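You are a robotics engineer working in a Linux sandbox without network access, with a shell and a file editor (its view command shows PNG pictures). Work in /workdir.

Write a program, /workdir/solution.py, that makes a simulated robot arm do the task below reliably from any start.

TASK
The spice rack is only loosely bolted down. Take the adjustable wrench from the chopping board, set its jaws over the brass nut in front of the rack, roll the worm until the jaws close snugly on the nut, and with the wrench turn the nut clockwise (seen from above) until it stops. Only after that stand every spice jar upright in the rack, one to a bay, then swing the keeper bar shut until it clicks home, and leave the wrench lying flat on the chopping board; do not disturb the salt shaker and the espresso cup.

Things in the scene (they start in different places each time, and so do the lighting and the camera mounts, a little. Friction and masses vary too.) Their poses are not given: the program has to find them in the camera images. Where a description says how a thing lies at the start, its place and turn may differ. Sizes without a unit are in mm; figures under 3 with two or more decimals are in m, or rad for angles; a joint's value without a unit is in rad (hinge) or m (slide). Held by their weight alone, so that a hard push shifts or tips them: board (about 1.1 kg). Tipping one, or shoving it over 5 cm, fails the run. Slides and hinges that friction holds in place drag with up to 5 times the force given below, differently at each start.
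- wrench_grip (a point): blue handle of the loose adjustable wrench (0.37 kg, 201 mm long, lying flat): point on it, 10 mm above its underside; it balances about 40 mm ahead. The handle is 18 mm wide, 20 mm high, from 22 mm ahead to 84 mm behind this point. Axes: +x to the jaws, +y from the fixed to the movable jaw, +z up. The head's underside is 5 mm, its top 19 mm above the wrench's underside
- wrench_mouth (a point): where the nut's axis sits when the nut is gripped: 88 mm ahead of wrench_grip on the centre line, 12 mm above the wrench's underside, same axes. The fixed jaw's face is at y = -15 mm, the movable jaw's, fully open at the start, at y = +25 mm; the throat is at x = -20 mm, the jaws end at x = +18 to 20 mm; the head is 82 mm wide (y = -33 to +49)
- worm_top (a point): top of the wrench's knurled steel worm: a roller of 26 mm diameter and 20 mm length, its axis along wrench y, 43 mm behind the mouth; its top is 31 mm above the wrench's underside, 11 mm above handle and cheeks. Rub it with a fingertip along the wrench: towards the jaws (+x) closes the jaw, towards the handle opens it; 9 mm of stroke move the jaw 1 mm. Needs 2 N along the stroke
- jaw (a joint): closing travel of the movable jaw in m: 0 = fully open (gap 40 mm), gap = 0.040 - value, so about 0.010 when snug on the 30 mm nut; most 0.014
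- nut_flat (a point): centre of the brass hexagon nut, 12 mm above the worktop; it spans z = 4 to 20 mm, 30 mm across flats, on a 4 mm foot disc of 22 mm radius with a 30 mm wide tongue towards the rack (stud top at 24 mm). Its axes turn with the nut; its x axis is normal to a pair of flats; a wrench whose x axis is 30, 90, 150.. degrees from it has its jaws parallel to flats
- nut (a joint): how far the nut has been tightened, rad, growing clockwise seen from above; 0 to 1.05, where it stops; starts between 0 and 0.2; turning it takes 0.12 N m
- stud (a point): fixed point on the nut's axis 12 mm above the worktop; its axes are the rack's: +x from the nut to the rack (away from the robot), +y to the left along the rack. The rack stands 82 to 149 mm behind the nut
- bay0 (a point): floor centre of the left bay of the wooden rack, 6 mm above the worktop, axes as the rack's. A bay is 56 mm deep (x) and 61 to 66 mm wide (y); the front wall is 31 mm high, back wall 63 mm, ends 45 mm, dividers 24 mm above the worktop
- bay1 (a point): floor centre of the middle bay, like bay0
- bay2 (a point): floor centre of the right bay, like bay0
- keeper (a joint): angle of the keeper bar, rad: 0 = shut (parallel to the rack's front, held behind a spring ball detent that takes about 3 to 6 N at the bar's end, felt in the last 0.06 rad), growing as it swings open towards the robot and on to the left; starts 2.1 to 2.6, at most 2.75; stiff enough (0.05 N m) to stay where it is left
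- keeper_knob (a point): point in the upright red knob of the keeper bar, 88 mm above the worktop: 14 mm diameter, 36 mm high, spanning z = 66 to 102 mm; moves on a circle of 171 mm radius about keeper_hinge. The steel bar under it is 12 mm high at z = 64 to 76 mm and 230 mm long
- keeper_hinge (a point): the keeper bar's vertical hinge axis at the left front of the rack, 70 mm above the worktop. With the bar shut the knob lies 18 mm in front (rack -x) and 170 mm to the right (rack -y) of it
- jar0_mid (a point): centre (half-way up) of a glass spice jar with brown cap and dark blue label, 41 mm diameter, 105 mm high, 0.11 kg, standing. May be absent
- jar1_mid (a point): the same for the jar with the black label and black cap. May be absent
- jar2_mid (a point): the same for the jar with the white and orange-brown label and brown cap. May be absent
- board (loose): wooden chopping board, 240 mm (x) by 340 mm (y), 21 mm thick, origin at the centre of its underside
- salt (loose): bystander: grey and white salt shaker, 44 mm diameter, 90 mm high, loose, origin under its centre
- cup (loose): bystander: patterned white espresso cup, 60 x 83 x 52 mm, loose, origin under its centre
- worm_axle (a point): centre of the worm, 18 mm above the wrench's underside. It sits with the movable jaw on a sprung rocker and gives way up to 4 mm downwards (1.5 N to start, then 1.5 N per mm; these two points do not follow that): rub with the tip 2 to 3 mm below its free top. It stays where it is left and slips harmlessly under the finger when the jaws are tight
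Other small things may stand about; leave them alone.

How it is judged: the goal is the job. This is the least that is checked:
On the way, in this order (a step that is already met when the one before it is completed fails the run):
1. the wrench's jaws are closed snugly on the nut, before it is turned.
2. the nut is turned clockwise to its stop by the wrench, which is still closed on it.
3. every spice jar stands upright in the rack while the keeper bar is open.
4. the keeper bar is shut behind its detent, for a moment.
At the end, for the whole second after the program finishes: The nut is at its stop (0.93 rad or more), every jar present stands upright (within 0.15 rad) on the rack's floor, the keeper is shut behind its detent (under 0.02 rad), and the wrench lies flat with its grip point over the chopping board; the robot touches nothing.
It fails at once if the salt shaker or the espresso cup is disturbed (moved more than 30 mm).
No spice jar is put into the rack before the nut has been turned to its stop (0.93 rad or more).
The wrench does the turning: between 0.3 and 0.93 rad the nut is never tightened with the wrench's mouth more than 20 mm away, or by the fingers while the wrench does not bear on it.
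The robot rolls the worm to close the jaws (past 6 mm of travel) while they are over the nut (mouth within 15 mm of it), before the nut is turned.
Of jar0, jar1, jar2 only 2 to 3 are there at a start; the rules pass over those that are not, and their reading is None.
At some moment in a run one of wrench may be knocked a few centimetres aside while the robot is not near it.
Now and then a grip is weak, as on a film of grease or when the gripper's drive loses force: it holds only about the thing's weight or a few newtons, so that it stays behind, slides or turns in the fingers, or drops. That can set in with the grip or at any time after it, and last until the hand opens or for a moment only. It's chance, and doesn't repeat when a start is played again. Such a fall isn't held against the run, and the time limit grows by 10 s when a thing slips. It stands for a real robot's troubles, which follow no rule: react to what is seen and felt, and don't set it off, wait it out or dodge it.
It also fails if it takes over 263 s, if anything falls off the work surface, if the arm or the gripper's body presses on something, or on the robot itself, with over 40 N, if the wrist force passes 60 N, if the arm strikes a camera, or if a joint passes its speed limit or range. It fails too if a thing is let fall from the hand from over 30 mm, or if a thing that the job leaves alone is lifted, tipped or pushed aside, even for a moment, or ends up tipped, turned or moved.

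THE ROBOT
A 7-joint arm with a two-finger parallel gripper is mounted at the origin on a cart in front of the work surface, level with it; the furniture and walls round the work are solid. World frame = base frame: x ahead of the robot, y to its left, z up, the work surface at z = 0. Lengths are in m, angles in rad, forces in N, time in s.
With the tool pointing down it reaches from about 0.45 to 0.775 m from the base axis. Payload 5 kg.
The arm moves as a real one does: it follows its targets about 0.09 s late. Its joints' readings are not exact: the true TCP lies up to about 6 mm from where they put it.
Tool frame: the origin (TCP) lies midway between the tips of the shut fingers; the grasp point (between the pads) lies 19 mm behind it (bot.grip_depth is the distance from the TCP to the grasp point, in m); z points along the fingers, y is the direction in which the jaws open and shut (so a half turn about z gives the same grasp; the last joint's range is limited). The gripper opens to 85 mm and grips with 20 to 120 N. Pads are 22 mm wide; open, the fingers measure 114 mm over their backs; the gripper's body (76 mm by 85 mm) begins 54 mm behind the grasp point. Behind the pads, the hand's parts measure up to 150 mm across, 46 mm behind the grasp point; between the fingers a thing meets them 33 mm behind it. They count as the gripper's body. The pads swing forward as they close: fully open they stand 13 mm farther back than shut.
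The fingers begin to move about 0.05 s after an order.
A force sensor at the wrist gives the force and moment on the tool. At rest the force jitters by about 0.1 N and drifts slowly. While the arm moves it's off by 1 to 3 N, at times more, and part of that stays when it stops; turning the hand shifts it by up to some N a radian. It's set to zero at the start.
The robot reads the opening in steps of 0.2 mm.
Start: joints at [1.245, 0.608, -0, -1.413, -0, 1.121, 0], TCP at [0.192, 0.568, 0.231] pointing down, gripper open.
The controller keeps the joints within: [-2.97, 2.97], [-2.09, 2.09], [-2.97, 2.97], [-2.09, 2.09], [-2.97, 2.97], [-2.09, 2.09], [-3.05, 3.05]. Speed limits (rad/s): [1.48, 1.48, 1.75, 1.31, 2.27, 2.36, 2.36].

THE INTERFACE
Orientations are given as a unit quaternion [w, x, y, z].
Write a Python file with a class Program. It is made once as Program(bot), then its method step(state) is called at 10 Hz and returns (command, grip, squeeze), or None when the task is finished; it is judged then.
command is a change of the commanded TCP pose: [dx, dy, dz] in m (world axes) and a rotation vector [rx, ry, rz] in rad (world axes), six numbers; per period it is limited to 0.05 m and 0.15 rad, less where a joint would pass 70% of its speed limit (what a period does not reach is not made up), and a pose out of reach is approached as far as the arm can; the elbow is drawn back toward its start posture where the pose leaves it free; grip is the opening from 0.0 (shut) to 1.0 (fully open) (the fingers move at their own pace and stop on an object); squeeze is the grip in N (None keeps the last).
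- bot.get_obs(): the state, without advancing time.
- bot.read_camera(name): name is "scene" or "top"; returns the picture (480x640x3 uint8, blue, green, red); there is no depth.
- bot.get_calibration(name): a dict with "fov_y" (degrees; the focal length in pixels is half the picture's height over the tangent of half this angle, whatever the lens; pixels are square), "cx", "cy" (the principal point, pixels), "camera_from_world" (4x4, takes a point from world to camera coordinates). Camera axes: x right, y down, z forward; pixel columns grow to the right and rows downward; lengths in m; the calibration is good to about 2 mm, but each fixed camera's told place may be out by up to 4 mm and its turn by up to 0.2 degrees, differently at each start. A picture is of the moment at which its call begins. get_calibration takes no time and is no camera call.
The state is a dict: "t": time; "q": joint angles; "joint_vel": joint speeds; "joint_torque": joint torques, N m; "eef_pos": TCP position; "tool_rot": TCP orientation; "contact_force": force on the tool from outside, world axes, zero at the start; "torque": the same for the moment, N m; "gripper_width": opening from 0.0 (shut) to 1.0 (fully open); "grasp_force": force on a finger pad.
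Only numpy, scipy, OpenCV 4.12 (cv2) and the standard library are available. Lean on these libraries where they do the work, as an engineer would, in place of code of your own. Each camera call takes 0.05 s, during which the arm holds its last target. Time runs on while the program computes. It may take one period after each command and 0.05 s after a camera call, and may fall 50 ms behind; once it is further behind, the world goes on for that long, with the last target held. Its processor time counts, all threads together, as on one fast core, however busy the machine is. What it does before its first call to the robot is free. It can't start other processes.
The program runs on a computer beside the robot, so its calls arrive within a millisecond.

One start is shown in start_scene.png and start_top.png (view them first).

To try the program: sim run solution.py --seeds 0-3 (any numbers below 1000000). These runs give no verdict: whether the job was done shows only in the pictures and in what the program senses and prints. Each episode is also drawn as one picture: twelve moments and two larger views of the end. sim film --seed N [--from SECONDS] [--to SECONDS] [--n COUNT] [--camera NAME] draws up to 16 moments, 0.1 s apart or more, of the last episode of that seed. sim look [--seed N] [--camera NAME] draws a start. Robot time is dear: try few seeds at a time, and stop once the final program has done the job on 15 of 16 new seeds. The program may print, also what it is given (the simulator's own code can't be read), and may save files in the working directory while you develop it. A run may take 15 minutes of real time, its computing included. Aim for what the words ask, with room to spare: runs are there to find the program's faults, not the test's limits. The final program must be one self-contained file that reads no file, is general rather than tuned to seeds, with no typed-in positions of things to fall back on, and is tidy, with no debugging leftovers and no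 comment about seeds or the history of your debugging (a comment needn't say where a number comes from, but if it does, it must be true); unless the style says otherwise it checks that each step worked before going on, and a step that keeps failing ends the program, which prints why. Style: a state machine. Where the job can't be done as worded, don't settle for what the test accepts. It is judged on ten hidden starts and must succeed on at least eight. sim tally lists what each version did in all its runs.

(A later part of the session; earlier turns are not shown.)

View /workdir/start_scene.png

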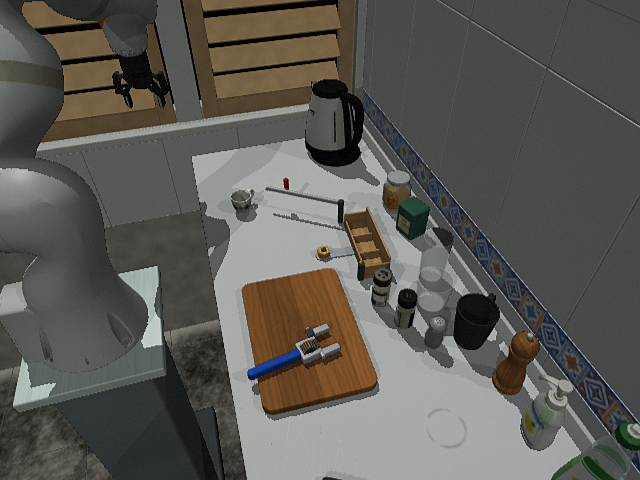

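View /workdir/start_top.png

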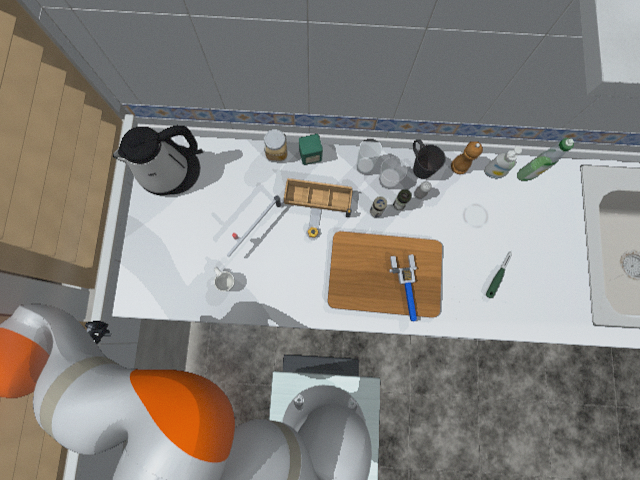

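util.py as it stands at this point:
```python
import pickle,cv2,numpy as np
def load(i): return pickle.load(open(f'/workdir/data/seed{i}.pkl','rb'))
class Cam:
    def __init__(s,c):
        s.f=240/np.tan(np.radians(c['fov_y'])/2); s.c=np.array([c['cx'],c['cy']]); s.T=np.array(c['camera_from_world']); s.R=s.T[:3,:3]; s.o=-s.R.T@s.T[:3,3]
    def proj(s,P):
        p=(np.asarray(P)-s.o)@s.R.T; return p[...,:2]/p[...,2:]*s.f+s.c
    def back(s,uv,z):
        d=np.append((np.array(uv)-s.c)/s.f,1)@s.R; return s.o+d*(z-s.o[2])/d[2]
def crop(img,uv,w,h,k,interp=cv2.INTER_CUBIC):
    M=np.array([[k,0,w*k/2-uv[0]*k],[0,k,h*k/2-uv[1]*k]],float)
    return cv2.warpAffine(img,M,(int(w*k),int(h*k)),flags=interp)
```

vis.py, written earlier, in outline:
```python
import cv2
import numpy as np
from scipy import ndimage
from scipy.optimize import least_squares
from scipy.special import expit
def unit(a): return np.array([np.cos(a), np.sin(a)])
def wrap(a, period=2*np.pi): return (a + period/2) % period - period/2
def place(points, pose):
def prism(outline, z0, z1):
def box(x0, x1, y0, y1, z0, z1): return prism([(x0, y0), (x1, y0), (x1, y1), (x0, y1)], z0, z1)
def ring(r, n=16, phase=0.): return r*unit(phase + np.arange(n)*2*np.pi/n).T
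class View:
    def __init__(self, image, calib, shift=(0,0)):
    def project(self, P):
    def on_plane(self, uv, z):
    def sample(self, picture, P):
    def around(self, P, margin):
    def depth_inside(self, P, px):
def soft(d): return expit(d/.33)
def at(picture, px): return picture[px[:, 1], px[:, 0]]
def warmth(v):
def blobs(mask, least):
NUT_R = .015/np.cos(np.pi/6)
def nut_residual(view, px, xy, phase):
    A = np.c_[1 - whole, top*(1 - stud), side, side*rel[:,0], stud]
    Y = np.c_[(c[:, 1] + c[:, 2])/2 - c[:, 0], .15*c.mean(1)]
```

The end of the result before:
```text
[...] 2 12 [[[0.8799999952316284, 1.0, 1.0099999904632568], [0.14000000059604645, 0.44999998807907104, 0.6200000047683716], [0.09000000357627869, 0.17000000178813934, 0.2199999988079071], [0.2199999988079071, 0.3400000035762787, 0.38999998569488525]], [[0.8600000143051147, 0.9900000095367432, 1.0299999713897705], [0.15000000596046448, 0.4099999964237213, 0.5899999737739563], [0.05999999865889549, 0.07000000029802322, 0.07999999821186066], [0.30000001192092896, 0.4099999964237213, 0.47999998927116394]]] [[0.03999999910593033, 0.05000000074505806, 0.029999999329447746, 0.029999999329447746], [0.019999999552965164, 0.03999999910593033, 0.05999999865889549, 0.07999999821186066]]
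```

```bash
cd /workdir; cat > t6.py <<'E'
from util import load,crop
from vis import *
import pickle
res=pickle.load(open('nuts.pkl','rb'))
o=[]
for s,j in ((19,[.667,-.242]),(15,[.631,-.269]),(4,[.646,-.29]),(10,[.616,-.071])):
    d=load(s); S=View(*d['scene']); T=View(*d['top'],shift=(res[s][1]-res[s][0])[:2])
    r=[]
    for V in(T,S):
        print(s,np.percentile(V.rgb.mean(2),[.1,.5,1,2,4]).round(2),V.white)
        for P in (prism(ring(.02)+j,0,.105),prism(ring(NUT_R,6,np.pi/6+res[s][1][2])+res[s][1][:2],.004,.02)):
            c=V.project(P.mean(0)); a=crop(V.image,c,50,50,7)
            for q in V.project(P): cv2.circle(a,tuple(((q-c)*7+175).astype(int)),2,(0,0,255),-1)
            r.append(a)
    o.append(np.hstack(r))
cv2.imwrite('a.png',np.vstack(o))
E
python3 t6.py
```

View /workdir/a.png

```text
19 [0.14 0.22 0.25 0.31 0.35] [218. 217. 217.]
19 [0.   0.   0.01 0.06 0.14] [166. 174. 175.]
15 [0.21 0.25 0.27 0.32 0.35] [228. 227. 225.]
15 [0.   0.   0.01 0.06 0.12] [197. 199. 199.]
4 [0.07 0.14 0.18 0.26 0.29] [230. 227. 224.]
4 [0.   0.03 0.07 0.11 0.16] [202. 206. 206.]
10 [0.17 0.22 0.26 0.33 0.38] [215. 216. 217.]
10 [0.   0.01 0.09 0.15 0.21] [172. 183. 188.]
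```

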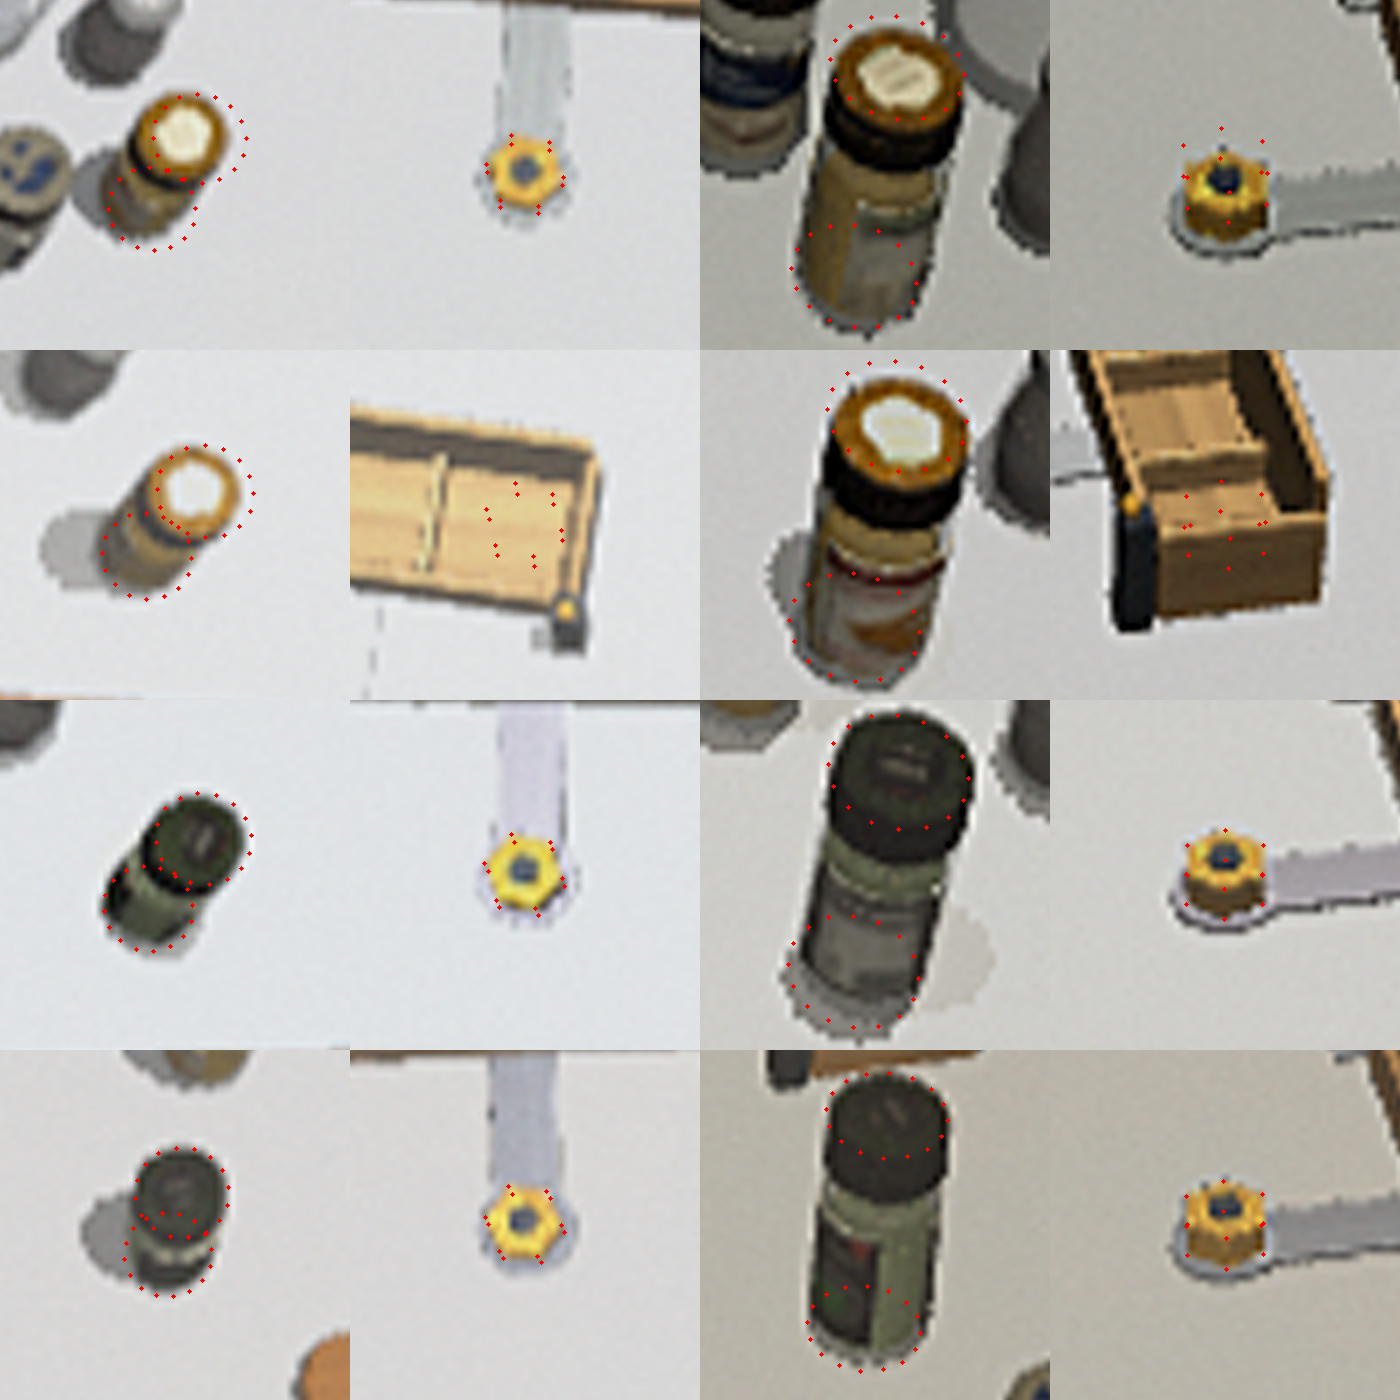

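```bash
cd /workdir; cat > p1_vision.py <<'E'
"""Tighten the spice rack's nut with the adjustable wrench, rack the jars and shut the keeper.

Perception fits small solid models to the two camera pictures.  The scene camera
and the worktop define the world frame: the top camera is tied to it at the nut,
the arm by touching the worktop and looking at its own fingertips.  The job itself
is the state machine in Program.  Units are m, rad, N and s.
"""
from itertools import permutations

import cv2
import numpy as np
from scipy.optimize import least_squares, minimize
from scipy.spatial.transform import Rotation
from scipy.special import expit

cv2.setNumThreads(1)


# ---------------------------------------------------------------- geometry

def unit(angle):
    return np.array([np.cos(angle), np.sin(angle)])


def bearing(v):
    return np.arctan2(v[1], v[0])


def wrap(angle, period=2 * np.pi):
    return (angle + period / 2) % period - period / 2


def place(points, pose):
    """Points given in the frame pose = (x, y, yaw), in the world."""
    out = np.array(points, float)
    out[..., :2] = out[..., :2] @ [unit(pose[2]), unit(pose[2] + np.pi / 2)] + pose[:2]
    return out


def local(xy, pose):
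    """World points in the frame pose = (x, y, yaw)."""
    return (np.asarray(xy)[..., :2] - pose[:2]) @ np.c_[unit(pose[2]), unit(pose[2] + np.pi / 2)]


def lift(xy, z):
    xy = np.asarray(xy, float)[..., :2]
    return np.concatenate([xy, np.full(xy.shape[:-1] + (1,), z)], -1)


def ring(radius, count=16, phase=0.0):
    return radius * unit(phase + np.arange(count) * 2 * np.pi / count).T


def prism(outline, z0, z1):
    return np.vstack([lift(outline, z0), lift(outline, z1)])


def box(x0, x1, y0, y1, z0, z1):
    return prism([(x0, y0), (x1, y0), (x1, y1), (x0, y1)], z0, z1)


def mesh(x0, x1, y0, y1, step):
    return np.stack(np.meshgrid(np.arange(x0, x1, step), np.arange(y0, y1, step), indexing="ij"), -1)


def box_distance(xy, x0, x1, y0, y1):
    """Signed distance of points from an axis-parallel rectangle."""
    d = np.maximum((x0, y0) - xy, xy - (x1, y1))
    return np.linalg.norm(np.maximum(d, 0), axis=-1) + np.minimum(d.max(-1), 0)


# ---------------------------------------------------------------- what things look like

REACH = (0.415, 0.79)                       # from the base axis, tool down
WORKSPACE = (0.27, 0.84, -0.62, 0.62)       # x and y range that is searched

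# Rack frame: origin on the nut's axis, +x to the rack.
RACK = [box(.084, .148, -.103, .103, 0, .031), box(.142, .148, -.103, .103, 0, .063),
        box(.084, .148, -.103, -.097, 0, .045), box(.084, .148, .097, .103, 0, .045)]
BAYS = np.array([(.1155, .066), (.1155, 0), (.1155, -.066)])
BAY_FLOOR = .006
HINGE = np.array([.074, .121])
LATCH = np.array([.072, -.102])
KNOB = np.array([-.018, -.170])             # from the hinge, bar shut
NUT = prism(ring(.015 / np.cos(np.pi / 6), 6, np.pi / 6), .004, .020)
STUD = prism(ring(.0065), .020, .024)
NUT_TRAVEL = 1.05

# Wrench frame: origin under the grip point, +x to the jaws.
HANDLE = prism(np.vstack([[(.022, -.009), (.022, .009)],
                          ring(.009, 12)[3:10] + (-.084, 0)]), .001, .019)
MOUTH = .088
WORM = .045
WORM_TOP = .031

BOARD_HALF = (.120, .170)
BOARD_TOP = .021

JAR_RADIUS = .0205
JAR_HEIGHT = .105
# Colours (BGR, black = 0, worktop = 1) of a cap's middle, its rim and its side.
JAR_CAPS = {"blue-label jar": [(.36, .38, .39), (.41, .50, .53), (.08, .09, .10)],
            "black jar": [(.10, .14, .15), (.07, .13, .12), (.04, .05, .05)],
            "orange jar": [(.86, .99, 1.01), (.12, .42, .60), (.04, .07, .09)]}

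FINGERTIPS = box(-.011, .011, -.013, .013, 0, .030)     # both, shut


# ---------------------------------------------------------------- cameras

class Camera:
    """A pinhole camera and its latest picture, scaled so that black is 0 and the worktop 1."""

    def __init__(self, calibration, picture):
        self.focal = picture.shape[0] / 2 / np.tan(np.radians(calibration["fov_y"]) / 2)
        self.centre = np.array([calibration["cx"], calibration["cy"]])
        transform = np.asarray(calibration["camera_from_world"])
        self.axes = transform[:3, :3]
        self.origin = -self.axes.T @ transform[:3, 3]
        colours = self.sample(picture, lift(mesh(*WORKSPACE, .004), 0)).reshape(-1, 3).astype(float)
        grey = colours[np.ptp(colours, axis=1) < .2 * colours.max(1)]
        self.white = np.median(grey[grey.sum(1) >= np.percentile(grey.sum(1), 60)], axis=0)
        self.black = np.percentile((colours / self.white).mean(1), .25) * self.white
        self.update(picture)

    def update(self, picture):
        self.colour = ((picture - self.black) / (self.white - self.black)).astype(np.float32)
        self.smooth = cv2.GaussianBlur(self.colour, (0, 0), .6)
        self.grey = cv2.cvtColor(self.colour, cv2.COLOR_BGR2GRAY)
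        blue, green, red = cv2.split(np.maximum(self.colour, 0))
        warmth = (red - blue) / (red + blue + .25)
        self.warm = np.clip((warmth - .06) / .16, 0, 1)
        self.blue = np.clip((-warmth - .08) / .30, 0, 1)
        self.red = np.clip(((red - green) / (red + green + .25) - .28) / .15, 0, 1)

    def project(self, points):
        p = (np.asarray(points) - self.origin) @ self.axes.T
        return p[..., :2] / p[..., 2:] * self.focal + self.centre

    def on_plane(self, pixels, z):
        ray = lift((np.asarray(pixels, float) - self.centre) / self.focal, 1) @ self.axes
        return (self.origin + ray * (z - self.origin[2]) / ray[..., 2:])[..., :2]

    def sample(self, channel, points):
        uv = self.project(points).astype(np.float32)
        out = cv2.remap(channel, uv.reshape(len(uv), -1, 2), None, cv2.INTER_LINEAR,
                        borderMode=cv2.BORDER_REPLICATE)
        return out.reshape(uv.shape[:-1] + channel.shape[2:])

    def pixels_around(self, points, margin):
        mask = np.zeros(self.grey.shape, np.uint8)
        hull = cv2.convexHull(np.round(self.project(points)).astype(np.int32))
        cv2.fillConvexPoly(mask, hull, 1)
        cv2.polylines(mask, [hull], True, 1, 2 * margin)
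        return np.argwhere(mask)[:, ::-1]

    def inside(self, solid, pixels):
        """How far pixels lie inside the outline of a convex solid, in pixels."""
        uv = self.project(solid)
        outline = uv[cv2.convexHull(uv.astype(np.float32), returnPoints=False)[:, 0]]
        edge = np.roll(outline, -1, 0) - outline
        normal = edge[:, ::-1] * (-1, 1) / (np.hypot(*edge.T)[:, None] + 1e-9)
        return (pixels @ normal.T - (outline * normal).sum(1)).min(1)

    def cover(self, solids, pixels, grow=0.0, blur=.35):
        """The share of each pixel that the solids cover."""
        return expit((np.max([self.inside(s, pixels) for s in solids], 0) + grow) / blur)


def at(channel, pixels):
    return channel[pixels[:, 1], pixels[:, 0]]


def fit_outline(views, solids, start, scale, hidden=None):
    """Fit solids(p) to masks, views = [(camera, mask)]; gives p and the overlap (0 to 1).

    Pixels covered by the solids in hidden do not count.  The outline may swell or
    shrink evenly, which takes up the bias of the mask's threshold.
    """
    scale = np.append(scale, .3)
    p = np.append(start, 0.0)
    for margin, blur in ((7, 1.2), (3, .35)):
        regions = []
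        for camera, mask in views:
            pixels = camera.pixels_around(np.vstack(solids(p[:-1])), margin)
            if hidden is not None:
                pixels = pixels[camera.cover(hidden, pixels) < .1]
            regions.append((camera, pixels, at(mask, pixels)))
        seen = np.concatenate([r[2] for r in regions])
        if seen.sum() < 10:
            return p[:-1], 0.0

        def drawn(q):
            return np.concatenate([c.cover(solids(q[:-1]), px, q[-1], blur) for c, px, _ in regions])

        base = p.copy()
        step = least_squares(lambda d: np.append(drawn(base + d * scale) - seen, .3 * d[-1]),
                             np.zeros(len(p)), loss="soft_l1", f_scale=.3, xtol=1e-3, ftol=1e-3, max_nfev=20)
        p = base + step.x * scale
    model = drawn(p)
    return p[:-1], np.minimum(model, seen).sum() / np.maximum(model, seen).sum()


def match_plan(camera, mask, z, shape, half, yaws, step=.004):
    """Best pose and score of the plan view shape(xy) in a mask laid on the plane z."""
    x0, x1, y0, y1 = WORKSPACE
    grid = mesh(x0 - half, x1 + half, y0 - half, y1 + half, step)
    plan = camera.sample(mask, lift(grid, z))
    count = int(half / step)
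    window = mesh(-count, count + 1, -count, count + 1, 1) * step
    best = (None, -1.0)
    for yaw in yaws:
        template = shape(local(window, (0, 0, yaw))).astype(np.float32)
        score = cv2.matchTemplate(plan, template, cv2.TM_CCORR) / template[template > 0].sum()
        i, j = np.unravel_index(score.argmax(), score.shape)
        if score[i, j] > best[1]:
            best = (np.append(grid[i + count, j + count], yaw), score[i, j])
    return best


def framed(distance, width=.02):
    """Template that is +1 inside a shape and -1 in a frame around it."""
    return (distance < 0) * 2.0 - (distance < width)


# ---------------------------------------------------------------- finding things

def fit_nut(camera, xy):
    """Centre of the nut and the angle of its flats' normal."""
    pixels = camera.pixels_around(place(NUT, (*xy, 0)), 7)
    warm = at(camera.warm, pixels)
    xy = max(xy + mesh(-.014, .015, -.014, .015, .002).reshape(-1, 2),
             key=lambda c: camera.cover([place(NUT, (*c, 0))], pixels) @ (warm - .4))
    pixels = camera.pixels_around(place(NUT, (*xy, 0)), 3)
    colour = at(camera.colour, pixels)
    seen = np.c_[colour[:, 1:].mean(1) - colour[:, 0], .15 * colour.mean(1)]
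    across = (pixels[:, 0] - pixels[:, 0].mean()) / 6

    def misfit(pose):
        whole, top, stud = (camera.cover([place(s, pose)], pixels) for s in (NUT, NUT[6:], STUD))
        side = np.clip(whole - top, 0, 1)
        faces = np.c_[1 - whole, top * (1 - stud), side, side * across, stud]
        return (seen - faces @ np.linalg.lstsq(faces, seen, rcond=None)[0]).ravel()

    fits = [least_squares(misfit, [*xy, phase], x_scale=[.001, .001, .1], max_nfev=12)
            for phase in (-.4, -.05, .3)]
    return min(fits, key=lambda f: f.cost).x


def find_rack(top, scene):
    """The rack's frame and the nut's angle in it; also ties the top camera to the scene camera."""
    pose, score = match_plan(
        top, top.warm, .03, lambda p: framed(box_distance(p, -.036, .036, -.103, .103)),
        .14, np.arange(-.5, .51, .1))
    if score < .4:
        return None
    pose[:2] = place((-.120, 0), pose)
    pose, _ = fit_outline([(top, top.warm)], lambda p: [place(s, p) for s in RACK], pose, (.001, .001, .01))
    from_top = fit_nut(top, pose[:2])
    from_side = fit_nut(scene, from_top[:2])
    top.origin[:2] += from_side[:2] - from_top[:2]
    phase = wrap(np.array([from_top[2], from_side[2]]) - pose[2] + .1, np.pi / 3).mean() - .1
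    return np.append(from_side[:2], pose[2]), phase


def find_board(top):
    pose, score = match_plan(
        top, top.warm, BOARD_TOP,
        lambda p: framed(box_distance(np.abs(p), -1, BOARD_HALF[0], -1, BOARD_HALF[1]), .03),
        .24, np.arange(-.5, .51, .04), step=.005)
    return pose if score > .5 else None


def handle_solid(pose, z, pitch=0.0):
    return place(Rotation.from_euler("y", -pitch).apply(HANDLE) + (0, 0, z), pose)


def find_wrench(top, scene):
    """The lying wrench as (x, y, heading, height of its underside, pitch), or None."""
    grid = mesh(WORKSPACE[0] - .1, *WORKSPACE[1:], .002)
    plan = top.sample(top.blue, lift(grid, .03)) > .5
    count, labels, stats, _ = cv2.connectedComponentsWithStats(plan.astype(np.uint8))
    if count < 2 or stats[1:, cv2.CC_STAT_AREA].max() < 250:
        return None
    points = grid[labels == 1 + stats[1:, cv2.CC_STAT_AREA].argmax()]
    middle = points.mean(0)
    axis = bearing(np.linalg.svd(points - middle, full_matrices=False)[2][0])
    poses = [np.append(middle + .035 * unit(a), a) for a in (axis, axis + np.pi)]
    relief = np.hypot(cv2.Sobel(top.grey, -1, 1, 0), cv2.Sobel(top.grey, -1, 0, 1))
    housing = lift(mesh(.028, .066, -.02, .021, .003), .03)
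    pose = max(poses, key=lambda p: np.percentile(top.sample(relief, place(housing, p)), 30))
    views = [(top, top.blue), (scene, scene.blue)]
    fits = [fit_outline(views, lambda p: [handle_solid(p[:3], p[3], p[4])], [*pose, z, 0],
                        (.001, .001, .01, .001, .02)) for z in (.003, BOARD_TOP)]
    found, overlap = max(fits, key=lambda f: f[1])
    found[2] = wrap(found[2])
    return found if overlap > .55 else None


def fit_handle(scene, pose, z, hidden=None):
    """Pose of a level wrench of known height from the scene camera alone, and the overlap."""
    return fit_outline([(scene, scene.blue)], lambda p: [handle_solid(p, z)], pose,
                       (.001, .001, .01), hidden)


def fit_fingertips(scene, position, yaw):
    """Where the shut fingertips really are, their height being known, and the overlap."""
    def tips(xy):
        return [place(FINGERTIPS + (0, 0, position[2]), (*xy, yaw))]

    upper = [place(box(-.05, .05, -.08, .08, 0, .1) + (0, 0, position[2] + .05), (*position[:2], yaw))]
    return fit_outline([(scene, np.clip((.34 - scene.grey) / .16, 0, 1))], tips, position[:2], (.001, .001), upper)


def cap_misfit(camera, xy, top, names):
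    """How unlike each named jar's cap the picture is, were a cap's top at (xy, top)."""
    facing = np.arctan2(*(camera.origin[:2] - xy).T[::-1])[:, None]
    zones = []
    for radius, drop, angles in ((.005, 0, np.arange(4) * np.pi / 2), (.016, 0, np.arange(8) * np.pi / 4),
                                 (JAR_RADIUS, .009, np.linspace(-1, 1, 5))):
        spots = xy[:, None] + radius * np.moveaxis(unit(facing + angles), 0, -1)
        zones.append(camera.sample(camera.smooth, lift(spots, top - drop)))
    steep = abs(camera.axes[2, 2]) > .9          # from above a cap's side is hardly seen
    weights = (1, 1, .2 if steep else 1)
    return [sum(w * ((zone - colour) ** 2).sum(2).mean(1) for w, zone, colour in zip(weights, zones, JAR_CAPS[n]))
            for n in names]


def centre_cap(cameras, xy, top):
    """Refine a cap's place by the contrast across its outline."""
    def contrast(c):
        total = 0.0
        for camera in cameras:
            facing = bearing(camera.origin[:2] - c)
            spokes = unit(facing + np.linspace(1.3, 2 * np.pi - 1.3, 24)).T
            inner, outer = (camera.sample(camera.smooth, lift(c + r * spokes, top)[None])[0]
                            for r in (JAR_RADIUS - .003, JAR_RADIUS + .002))
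            total += np.sqrt(np.linalg.norm(outer - inner, axis=1) + .01).mean()
        return total

    return max(xy + mesh(-.004, .0045, -.004, .0045, .001).reshape(-1, 2), key=contrast)


def find_jars(cameras, names, floor=0.0, area=None):
    """Places of those named jars that stand upright on a floor of the given height."""
    grid = (mesh(*WORKSPACE, .004) if area is None else area).reshape(-1, 2)
    radius = np.hypot(*grid.T)
    grid = grid[(radius > REACH[0] - .03) & (radius < REACH[1])]
    top = floor + JAR_HEIGHT
    misfit = np.hstack([np.mean([cap_misfit(c, part, top, names) for c in cameras], 0)
                        for part in np.array_split(grid, 4)])
    found = {}
    for name, cost in zip(names, misfit):
        near = grid[cost.argmin()] + mesh(-.003, .0035, -.003, .0035, .001).reshape(-1, 2)
        cost = np.mean([cap_misfit(c, near, top, [name])[0] for c in cameras], 0)
        found[name] = (centre_cap(cameras, near[cost.argmin()], top), near[cost.argmin()], cost.min())
    return found


def find_keeper(cameras, rack):
    """The keeper bar's angle from its red knob, or None."""
    angles = np.arange(-.1, 2.9, .005)
    centres = place(HINGE + np.array([place(KNOB, (0, 0, -a)) for a in angles]), rack)
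    points = lift(centres, 0)[:, None] + np.vstack([lift(ring(.004, 6), z) for z in (.082, .09, .098)])
    score = np.mean([c.sample(c.red, points).mean(1) for c in cameras], 0)
    if score.max() < .25:
        return None
    weight = np.maximum(score - .5 * score.max(), 0)
    return angles @ weight / weight.sum()
E
cat > t7.py <<'E'
from util import load,crop
from p1_vision import *
import time,pickle
np.set_printoptions(suppress=True,linewidth=200)
for s in range(20):
    d=load(s); t=[time.time()]
    T=Camera(d['top'][1],d['top'][0]); S=Camera(d['scene'][1],d['scene'][0]); o=T.origin.copy(); t.append(time.time())
    rack,ph=find_rack(T,S); t.append(time.time())
    b=find_board(T); t.append(time.time())
    w=find_wrench(T,S); t.append(time.time())
    J=find_jars([T,S],list(JAR_CAPS)); t.append(time.time())
    k=find_keeper([T,S],rack)
    print(s,'blk %.2f %.2f'%((T.black/T.white)[0],(S.black/S.white)[0]),((T.origin-o)[:2]*1e3).round(1),rack.round(3),round(ph,3),b.round(3),w.round(4),'k %.2f %.2f %.2f'%(k,find_keeper([T],rack),find_keeper([S],rack)),np.diff(t).round(2))
    print('     ',[ (v[0].round(3).tolist(),((v[0]-v[1])*1e3).round().tolist(),round(float(v[2]),3)) for v in J.values()], ((fit_handle(S,w[:3],.021)[0]-w[:3])*1e3).round(1))
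E
OMP_NUM_THREADS=1 python3 t7.py
cat > t8.py <<'E'
from p1_vision import *
import p1_vision as V,pickle
log,pics=pickle.load(open('exp1.pkl','rb'))
S=Camera(pics[0][0]['scene'][1],pics[0][0]['scene'][0])
for th in (.010,.012,.014):
  V.FINGERTIPS=box(-.011,.011,-th,th,0,.03)
  for k,yaw in((1,0),(2,1.4)):
    d,st=pics[k]; S.update(d['scene'][0]); p=st['eef_pos']-[0,0,.0029]
    xy,ov=fit_fingertips(S,p,yaw); print(th,k,((xy-p[:2])*1e3).round(1),ov)
u,v=S.project(p).astype(int); print((S.grey[v-16:v+5,u-10:u+9]*100).astype(int))
E
python3 t8.py
```

```text
0 blk 0.11 0.13 [-2.2  5.3] [ 0.57   0.145 -0.099] -0.194 [ 0.485 -0.3    0.02 ] [ 0.4222 -0.3082  1.4021  0.0243  0.0561] k 2.45 2.46 2.45 [0.09 0.23 0.05 0.14 0.2 ]
      [([0.675, -0.203], [-2.0, 0.0], 0.033), ([0.781, 0.1], [-4.0, 1.0], 0.311), ([0.645, -0.091], [0.0, 0.0], 0.031)] [-0.   0.1 -4.3]
1 blk 0.10 0.02 [ 5.5 -4.6] [0.572 0.06  0.089] -0.042 [ 0.42  -0.295 -0.02 ] [ 0.3815 -0.3712 -0.0168  0.0199 -0.0072] k 2.19 2.19 2.20 [0.04 0.21 0.05 0.11 0.2 ]
      [([0.713, -0.089], [0.0, -2.0], 0.032), ([0.639, -0.201], [0.0, 0.0], 0.033), ([0.459, -0.373], [-4.0, 3.0], 0.594)] [-0.2 -0.5 -3.5]
2 blk 0.08 0.02 [-5.2  3.3] [ 0.554  0.131 -0.084] -0.119 [ 0.475 -0.28  -0.02 ] [ 0.4283 -0.2363 -0.3994  0.0214  0.0011] k 2.17 2.17 2.17 [0.04 0.22 0.06 0.13 0.2 ]
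      [([0.666, 0.423], [-3.0, -1.0], 0.199), ([0.675, -0.209], [0.0, 0.0], 0.019), ([0.705, -0.067], [0.0, 0.0], 0.027)] [0.  0.3 1. ]
3 blk 0.11 0.01 [-0.   0.3] [0.529 0.115 0.019] -0.179 [ 0.49  -0.235 -0.02 ] [ 0.5092 -0.215   1.2756  0.0257  0.0236] k 2.13 2.13 2.13 [0.05 0.24 0.05 0.11 0.21]
      [([0.701, -0.099], [0.0, 0.0], 0.041), ([0.781, 0.093], [-4.0, 1.0], 0.34), ([0.665, -0.174], [-1.0, 0.0], 0.032)] [ 0.9  2.3 -2.1]
4 blk 0.09 0.10 [0.9 0.6] [ 0.564  0.143 -0.091] -0.196 [ 0.455 -0.215 -0.02 ] [ 0.45   -0.2038  0.9797  0.0195  0.0395] k 2.28 2.29 2.27 [0.04 0.21 0.05 0.1  0.19]
      [([0.697, -0.085], [0.0, -1.0], 0.077), ([0.648, -0.289], [1.0, -1.0], 0.078), ([0.65, -0.179], [-1.0, 0.0], 0.055)] [-0.4 -1.8  6.3]
5 blk 0.09 0.01 [ 1.9 -0.5] [ 0.562  0.111 -0.043] -0.189 [ 0.5   -0.295 -0.02 ] [ 0.4434 -0.2104 -0.3237  0.0207 -0.01  ] k 2.55 2.56 2.54 [0.04 0.21 0.05 0.12 0.21]
      [([0.265, 0.595], [-4.0, 4.0], 0.204), ([0.686, -0.207], [0.0, -1.0], 0.054), ([0.681, -0.119], [0.0, 0.0], 0.043)] [ 0.  -0.1 -5. ]
6 blk 0.21 0.12 [0.8 3.7] [ 0.514  0.185 -0.023] -0.18 [ 0.455 -0.26  -0.02 ] [ 0.4753 -0.2359 -1.4841  0.031   0.1231] k 2.19 2.20 2.19 [0.05 0.26 0.06 0.13 0.2 ]
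      [([0.669, -0.079], [0.0, -1.0], 0.064), ([0.658, -0.193], [-1.0, 0.0], 0.055), ([0.457, -0.355], [4.0, 3.0], 0.656)] [ 1.3  5.7 25.2]
7 blk 0.08 0.10 [-2.7 -1.3] [ 0.555  0.08  -0.055] -0.195 [ 0.46 -0.23  0.02] [ 0.5062 -0.2303  1.7771  0.0238  0.054 ] k 2.43 2.43 2.43 [0.06 0.24 0.05 0.12 0.21]
      [([0.263, 0.548], [-4.0, -2.0], 0.205), ([0.65, -0.087], [0.0, -1.0], 0.024), ([0.662, -0.219], [-1.0, 0.0], 0.017)] [  0.5   0.5 -13.7]
8 blk 0.09 0.14 [5.1 0.4] [0.551 0.085 0.058] -0.103 [ 0.455 -0.225 -0.02 ] [ 0.3981 -0.2152 -0.2794  0.0217  0.0053] k 2.42 2.43 2.42 [0.05 0.24 0.06 0.12 0.21]
      [([0.641, -0.108], [1.0, -2.0], 0.06), ([0.666, -0.203], [0.0, 0.0], 0.036), ([0.474, -0.256], [-3.0, -4.0], 0.584)] [-0.2  0.5  3.1]
9 blk 0.09 0.00 [-6.   5.4] [0.519 0.161 0.052] -0.138 [ 0.43  -0.225  0.02 ] [ 0.3703 -0.2094 -0.4082  0.0183  0.0016] k 2.57 2.58 2.57 [0.05 0.24 0.06 0.13 0.22]
      [([0.659, -0.24], [-1.0, -1.0], 0.072), ([0.644, -0.037], [0.0, -1.0], 0.057), ([0.614, -0.156], [0.0, -1.0], 0.033)] [-0.5 -1.7  1.1]
10 blk 0.18 0.15 [3.2 5.1] [ 0.563  0.163 -0.072] -0.14 [ 0.45 -0.29  0.02] [ 0.4036 -0.2244 -0.1619  0.0182 -0.0146] k 2.28 2.29 2.28 [0.04 0.23 0.05 0.11 0.2 ]
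      [([0.628, -0.204], [0.0, -2.0], 0.025), ([0.617, -0.071], [0.0, -1.0], 0.056), ([0.71, -0.101], [-1.0, -1.0], 0.027)] [-0.8 -1.7 -7.7]
11 blk 0.10 0.01 [ 1.3 -0.6] [ 0.504  0.157 -0.094] -0.134 [ 0.44  -0.165 -0.02 ] [ 0.464  -0.1986  1.3627  0.0246  0.0338] k 2.55 2.55 2.54 [0.05 0.2  0.06 0.13 0.23]
      [([0.661, -0.241], [-4.0, -1.0], 0.033), ([0.616, -0.364], [0.0, 0.0], 0.028), ([0.581, 0.188], [0.0, 4.0], 0.534)] [ 0.4  1.1 -0.9]
12 blk 0.09 0.02 [ 0.8 -5.9] [ 0.515  0.24  -0.069] -0.139 [ 0.42 -0.2  -0.02] [ 0.406  -0.2822  0.9359  0.0225  0.0158] k 2.32 2.32 2.32 [0.04 0.25 0.06 0.12 0.22]
      [([0.604, -0.031], [0.0, -1.0], 0.062), ([0.617, -0.197], [0.0, 0.0], 0.032), ([0.661, -0.251], [-1.0, 0.0], 0.036)] [0.3 0.8 2.3]
13 blk 0.24 0.01 [-2.2  1.5] [ 0.58   0.087 -0.048] -0.135 [ 0.45 -0.3  -0.02] [ 0.4399 -0.2883  0.3299  0.0221  0.0127] k 2.60 2.60 2.60 [0.05 0.24 0.05 0.11 0.2 ]
      [([0.642, -0.166], [0.0, 0.0], 0.028), ([0.631, -0.089], [-1.0, 0.0], 0.02), ([0.628, -0.236], [-1.0, -1.0], 0.024)] [-0.3  0.3  3.7]
14 blk 0.12 0.19 [ 1.8 -0.5] [0.599 0.033 0.075] -0.175 [ 0.515 -0.27   0.02 ] [ 0.5831 -0.251  -1.8646  0.0321  0.1227] k 2.19 2.19 2.19 [0.05 0.22 0.05 0.12 0.2 ]
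      [([0.687, -0.132], [1.0, -1.0], 0.048), ([0.662, -0.123], [-3.0, 0.0], 0.453), ([0.687, -0.209], [0.0, -1.0], 0.029)] [ 3.7  6.8 20. ]
15 blk 0.25 0.01 [ 3.6 -2.1] [ 0.534  0.211 -0.092] -0.141 [ 0.44 -0.19 -0.02] [ 0.3988 -0.1552  0.2459  0.0213 -0.0021] k 2.25 2.25 2.24 [0.04 0.23 0.06 0.13 0.21]
      [([0.263, 0.609], [-4.0, 0.0], 0.346), ([0.675, -0.141], [0.0, -1.0], 0.05), ([0.631, -0.273], [0.0, 0.0], 0.045)] [-0.8 -0.  -4.2]
16 blk 0.08 0.01 [5.5 5.7] [ 0.56   0.165 -0.03 ] -0.098 [ 0.505 -0.295  0.02 ] [ 0.4407 -0.2766  0.1519  0.0222  0.0062] k 2.46 2.45 2.46 [0.04 0.24 0.05 0.11 0.22]
      [([0.267, 0.451], [0.0, -3.0], 0.257), ([0.674, -0.136], [0.0, 0.0], 0.048), ([0.682, -0.224], [-1.0, 0.0], 0.035)] [-0.3  0.5  0.4]
17 blk 0.23 0.02 [3.6 0.6] [ 0.56   0.107 -0.026] -0.06 [ 0.455 -0.225  0.02 ] [ 0.4805 -0.2361 -1.249   0.0274  0.0903] k 2.30 2.31 2.29 [0.05 0.28 0.06 0.12 0.22]
      [([0.672, -0.061], [1.0, -2.0], 0.032), ([0.641, -0.269], [0.0, 0.0], 0.024), ([0.633, 0.066], [2.0, 4.0], 0.596)] [ 1.1  3.3 28.1]
18 blk 0.10 0.12 [ 2.8 -5.5] [ 0.503  0.221 -0.085] -0.112 [ 0.425 -0.24   0.02 ] [ 0.3842 -0.3207  0.1695  0.0202  0.0039] k 2.42 2.42 2.42 [0.04 0.22 0.05 0.11 0.21]
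      [([0.597, -0.309], [0.0, -1.0], 0.04), ([0.629, -0.059], [0.0, 0.0], 0.044), ([0.456, -0.308], [-4.0, 4.0], 0.548)] [-0.7 -0.6  0.3]
19 blk 0.15 0.01 [-6.7 -7.5] [ 0.56   0.035 -0.088] -0.172 [ 0.455 -0.225 -0.02 ] [ 0.4039 -0.1697 -0.0986  0.0218 -0.0076] k 2.30 2.31 2.29 [0.05 0.23 0.06 0.13 0.2 ]
      [([0.65, -0.179], [-1.0, 0.0], 0.036), ([0.786, 0.101], [2.0, 4.0], 0.257), ([0.665, -0.247], [-1.0, -1.0], 0.019)] [-0.1  0.6 -5.5]
0.01 1 [0. 0.] 0.0
0.01 2 [0. 0.] 0.0
0.012 1 [0. 0.] 0.0
0.012 2 [0. 0.] 0.0
0.014 1 [0. 0.] 0.0
0.014 2 [0. 0.] 0.0
[[ 53   6   8   8  10   7  -5 127  96   2   5   8   8   7   5   6   9   9
    9]
 [ 13   8   8   9  10   6  -6 106  94   3   7   9   9   7   9   9   9  10
   11]
 [  8   7  10  10   9   9   0  67  98   4   4   8   8   9   9  10   9   8
   10]
 [  8  10   7   9   7   7   3  32  73   6   9   9  10   8  10   8  10   8
    9]
 [  8   8   7   9   7   6   7  10  23   6   7   8  10   9   9   9   6   9
    9]
 [  9   9   7   9   8  11   8   7   7   8   8  10   9   9   6   3   2   3
    6]
 [  2   3   5   9  10  10   8   7   7   8   9   9   8   5  -1  46  43  11
   -9]
 [ 45  14  -1   4   7   8   8   9   9   9   8   9   6   2  41 112 110 107
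  107]
 [111 111  80   3   5   7   7  19   7  10   8   9   5  -5 115 117 113 103
  105]
 [114 118 123  23   5   7  14  38   6  24  33  10   4  -6 125 113 102  99
   98]
 [114  79  87  15   4   3  32  40   4  23  37  12   4  -8 125 104  98  99
   98]
 [ 79  62  70  27   4   4  37  37   3  19  37  11   6  -3 120 106 100 100
   99]
 [ 63  66  72  32   3   5  27  35   7  15  36  18   5   0  61  62 107 104
  102]
 [ 65  65  72  29   5   3  26  36   8  15  37  18   5   3  34  45  64  61
  107]
 [ 65  68  71  49   4   6  18  35   9  15  35  18   6   1  36  51  46  41
   63]
 [ 65  66  69  51   3   3  14  37  13  11  36  18   5   1  37  51  48  47
   46]
 [ 65  67  69  69  10   1  12  33  16   7  34  21   7  16  49  50  51  50
   48]
 [ 68  68  69  74  43  42  46  34  13   5  33  33  45  48  52  49  48  50
   49]
 [ 51  53  53  54  49  69  47  30  18   0  29  38  52  50  50  50  50  49
   50]
 [ 48  47  49  49  48  55  48  47  45  43  46  47  50  50  49  50  47  47
   48]
 [ 48  49  48  48  48  49  50  49  52  52  52  50  49  48  49  49  49  49
   49]]
```

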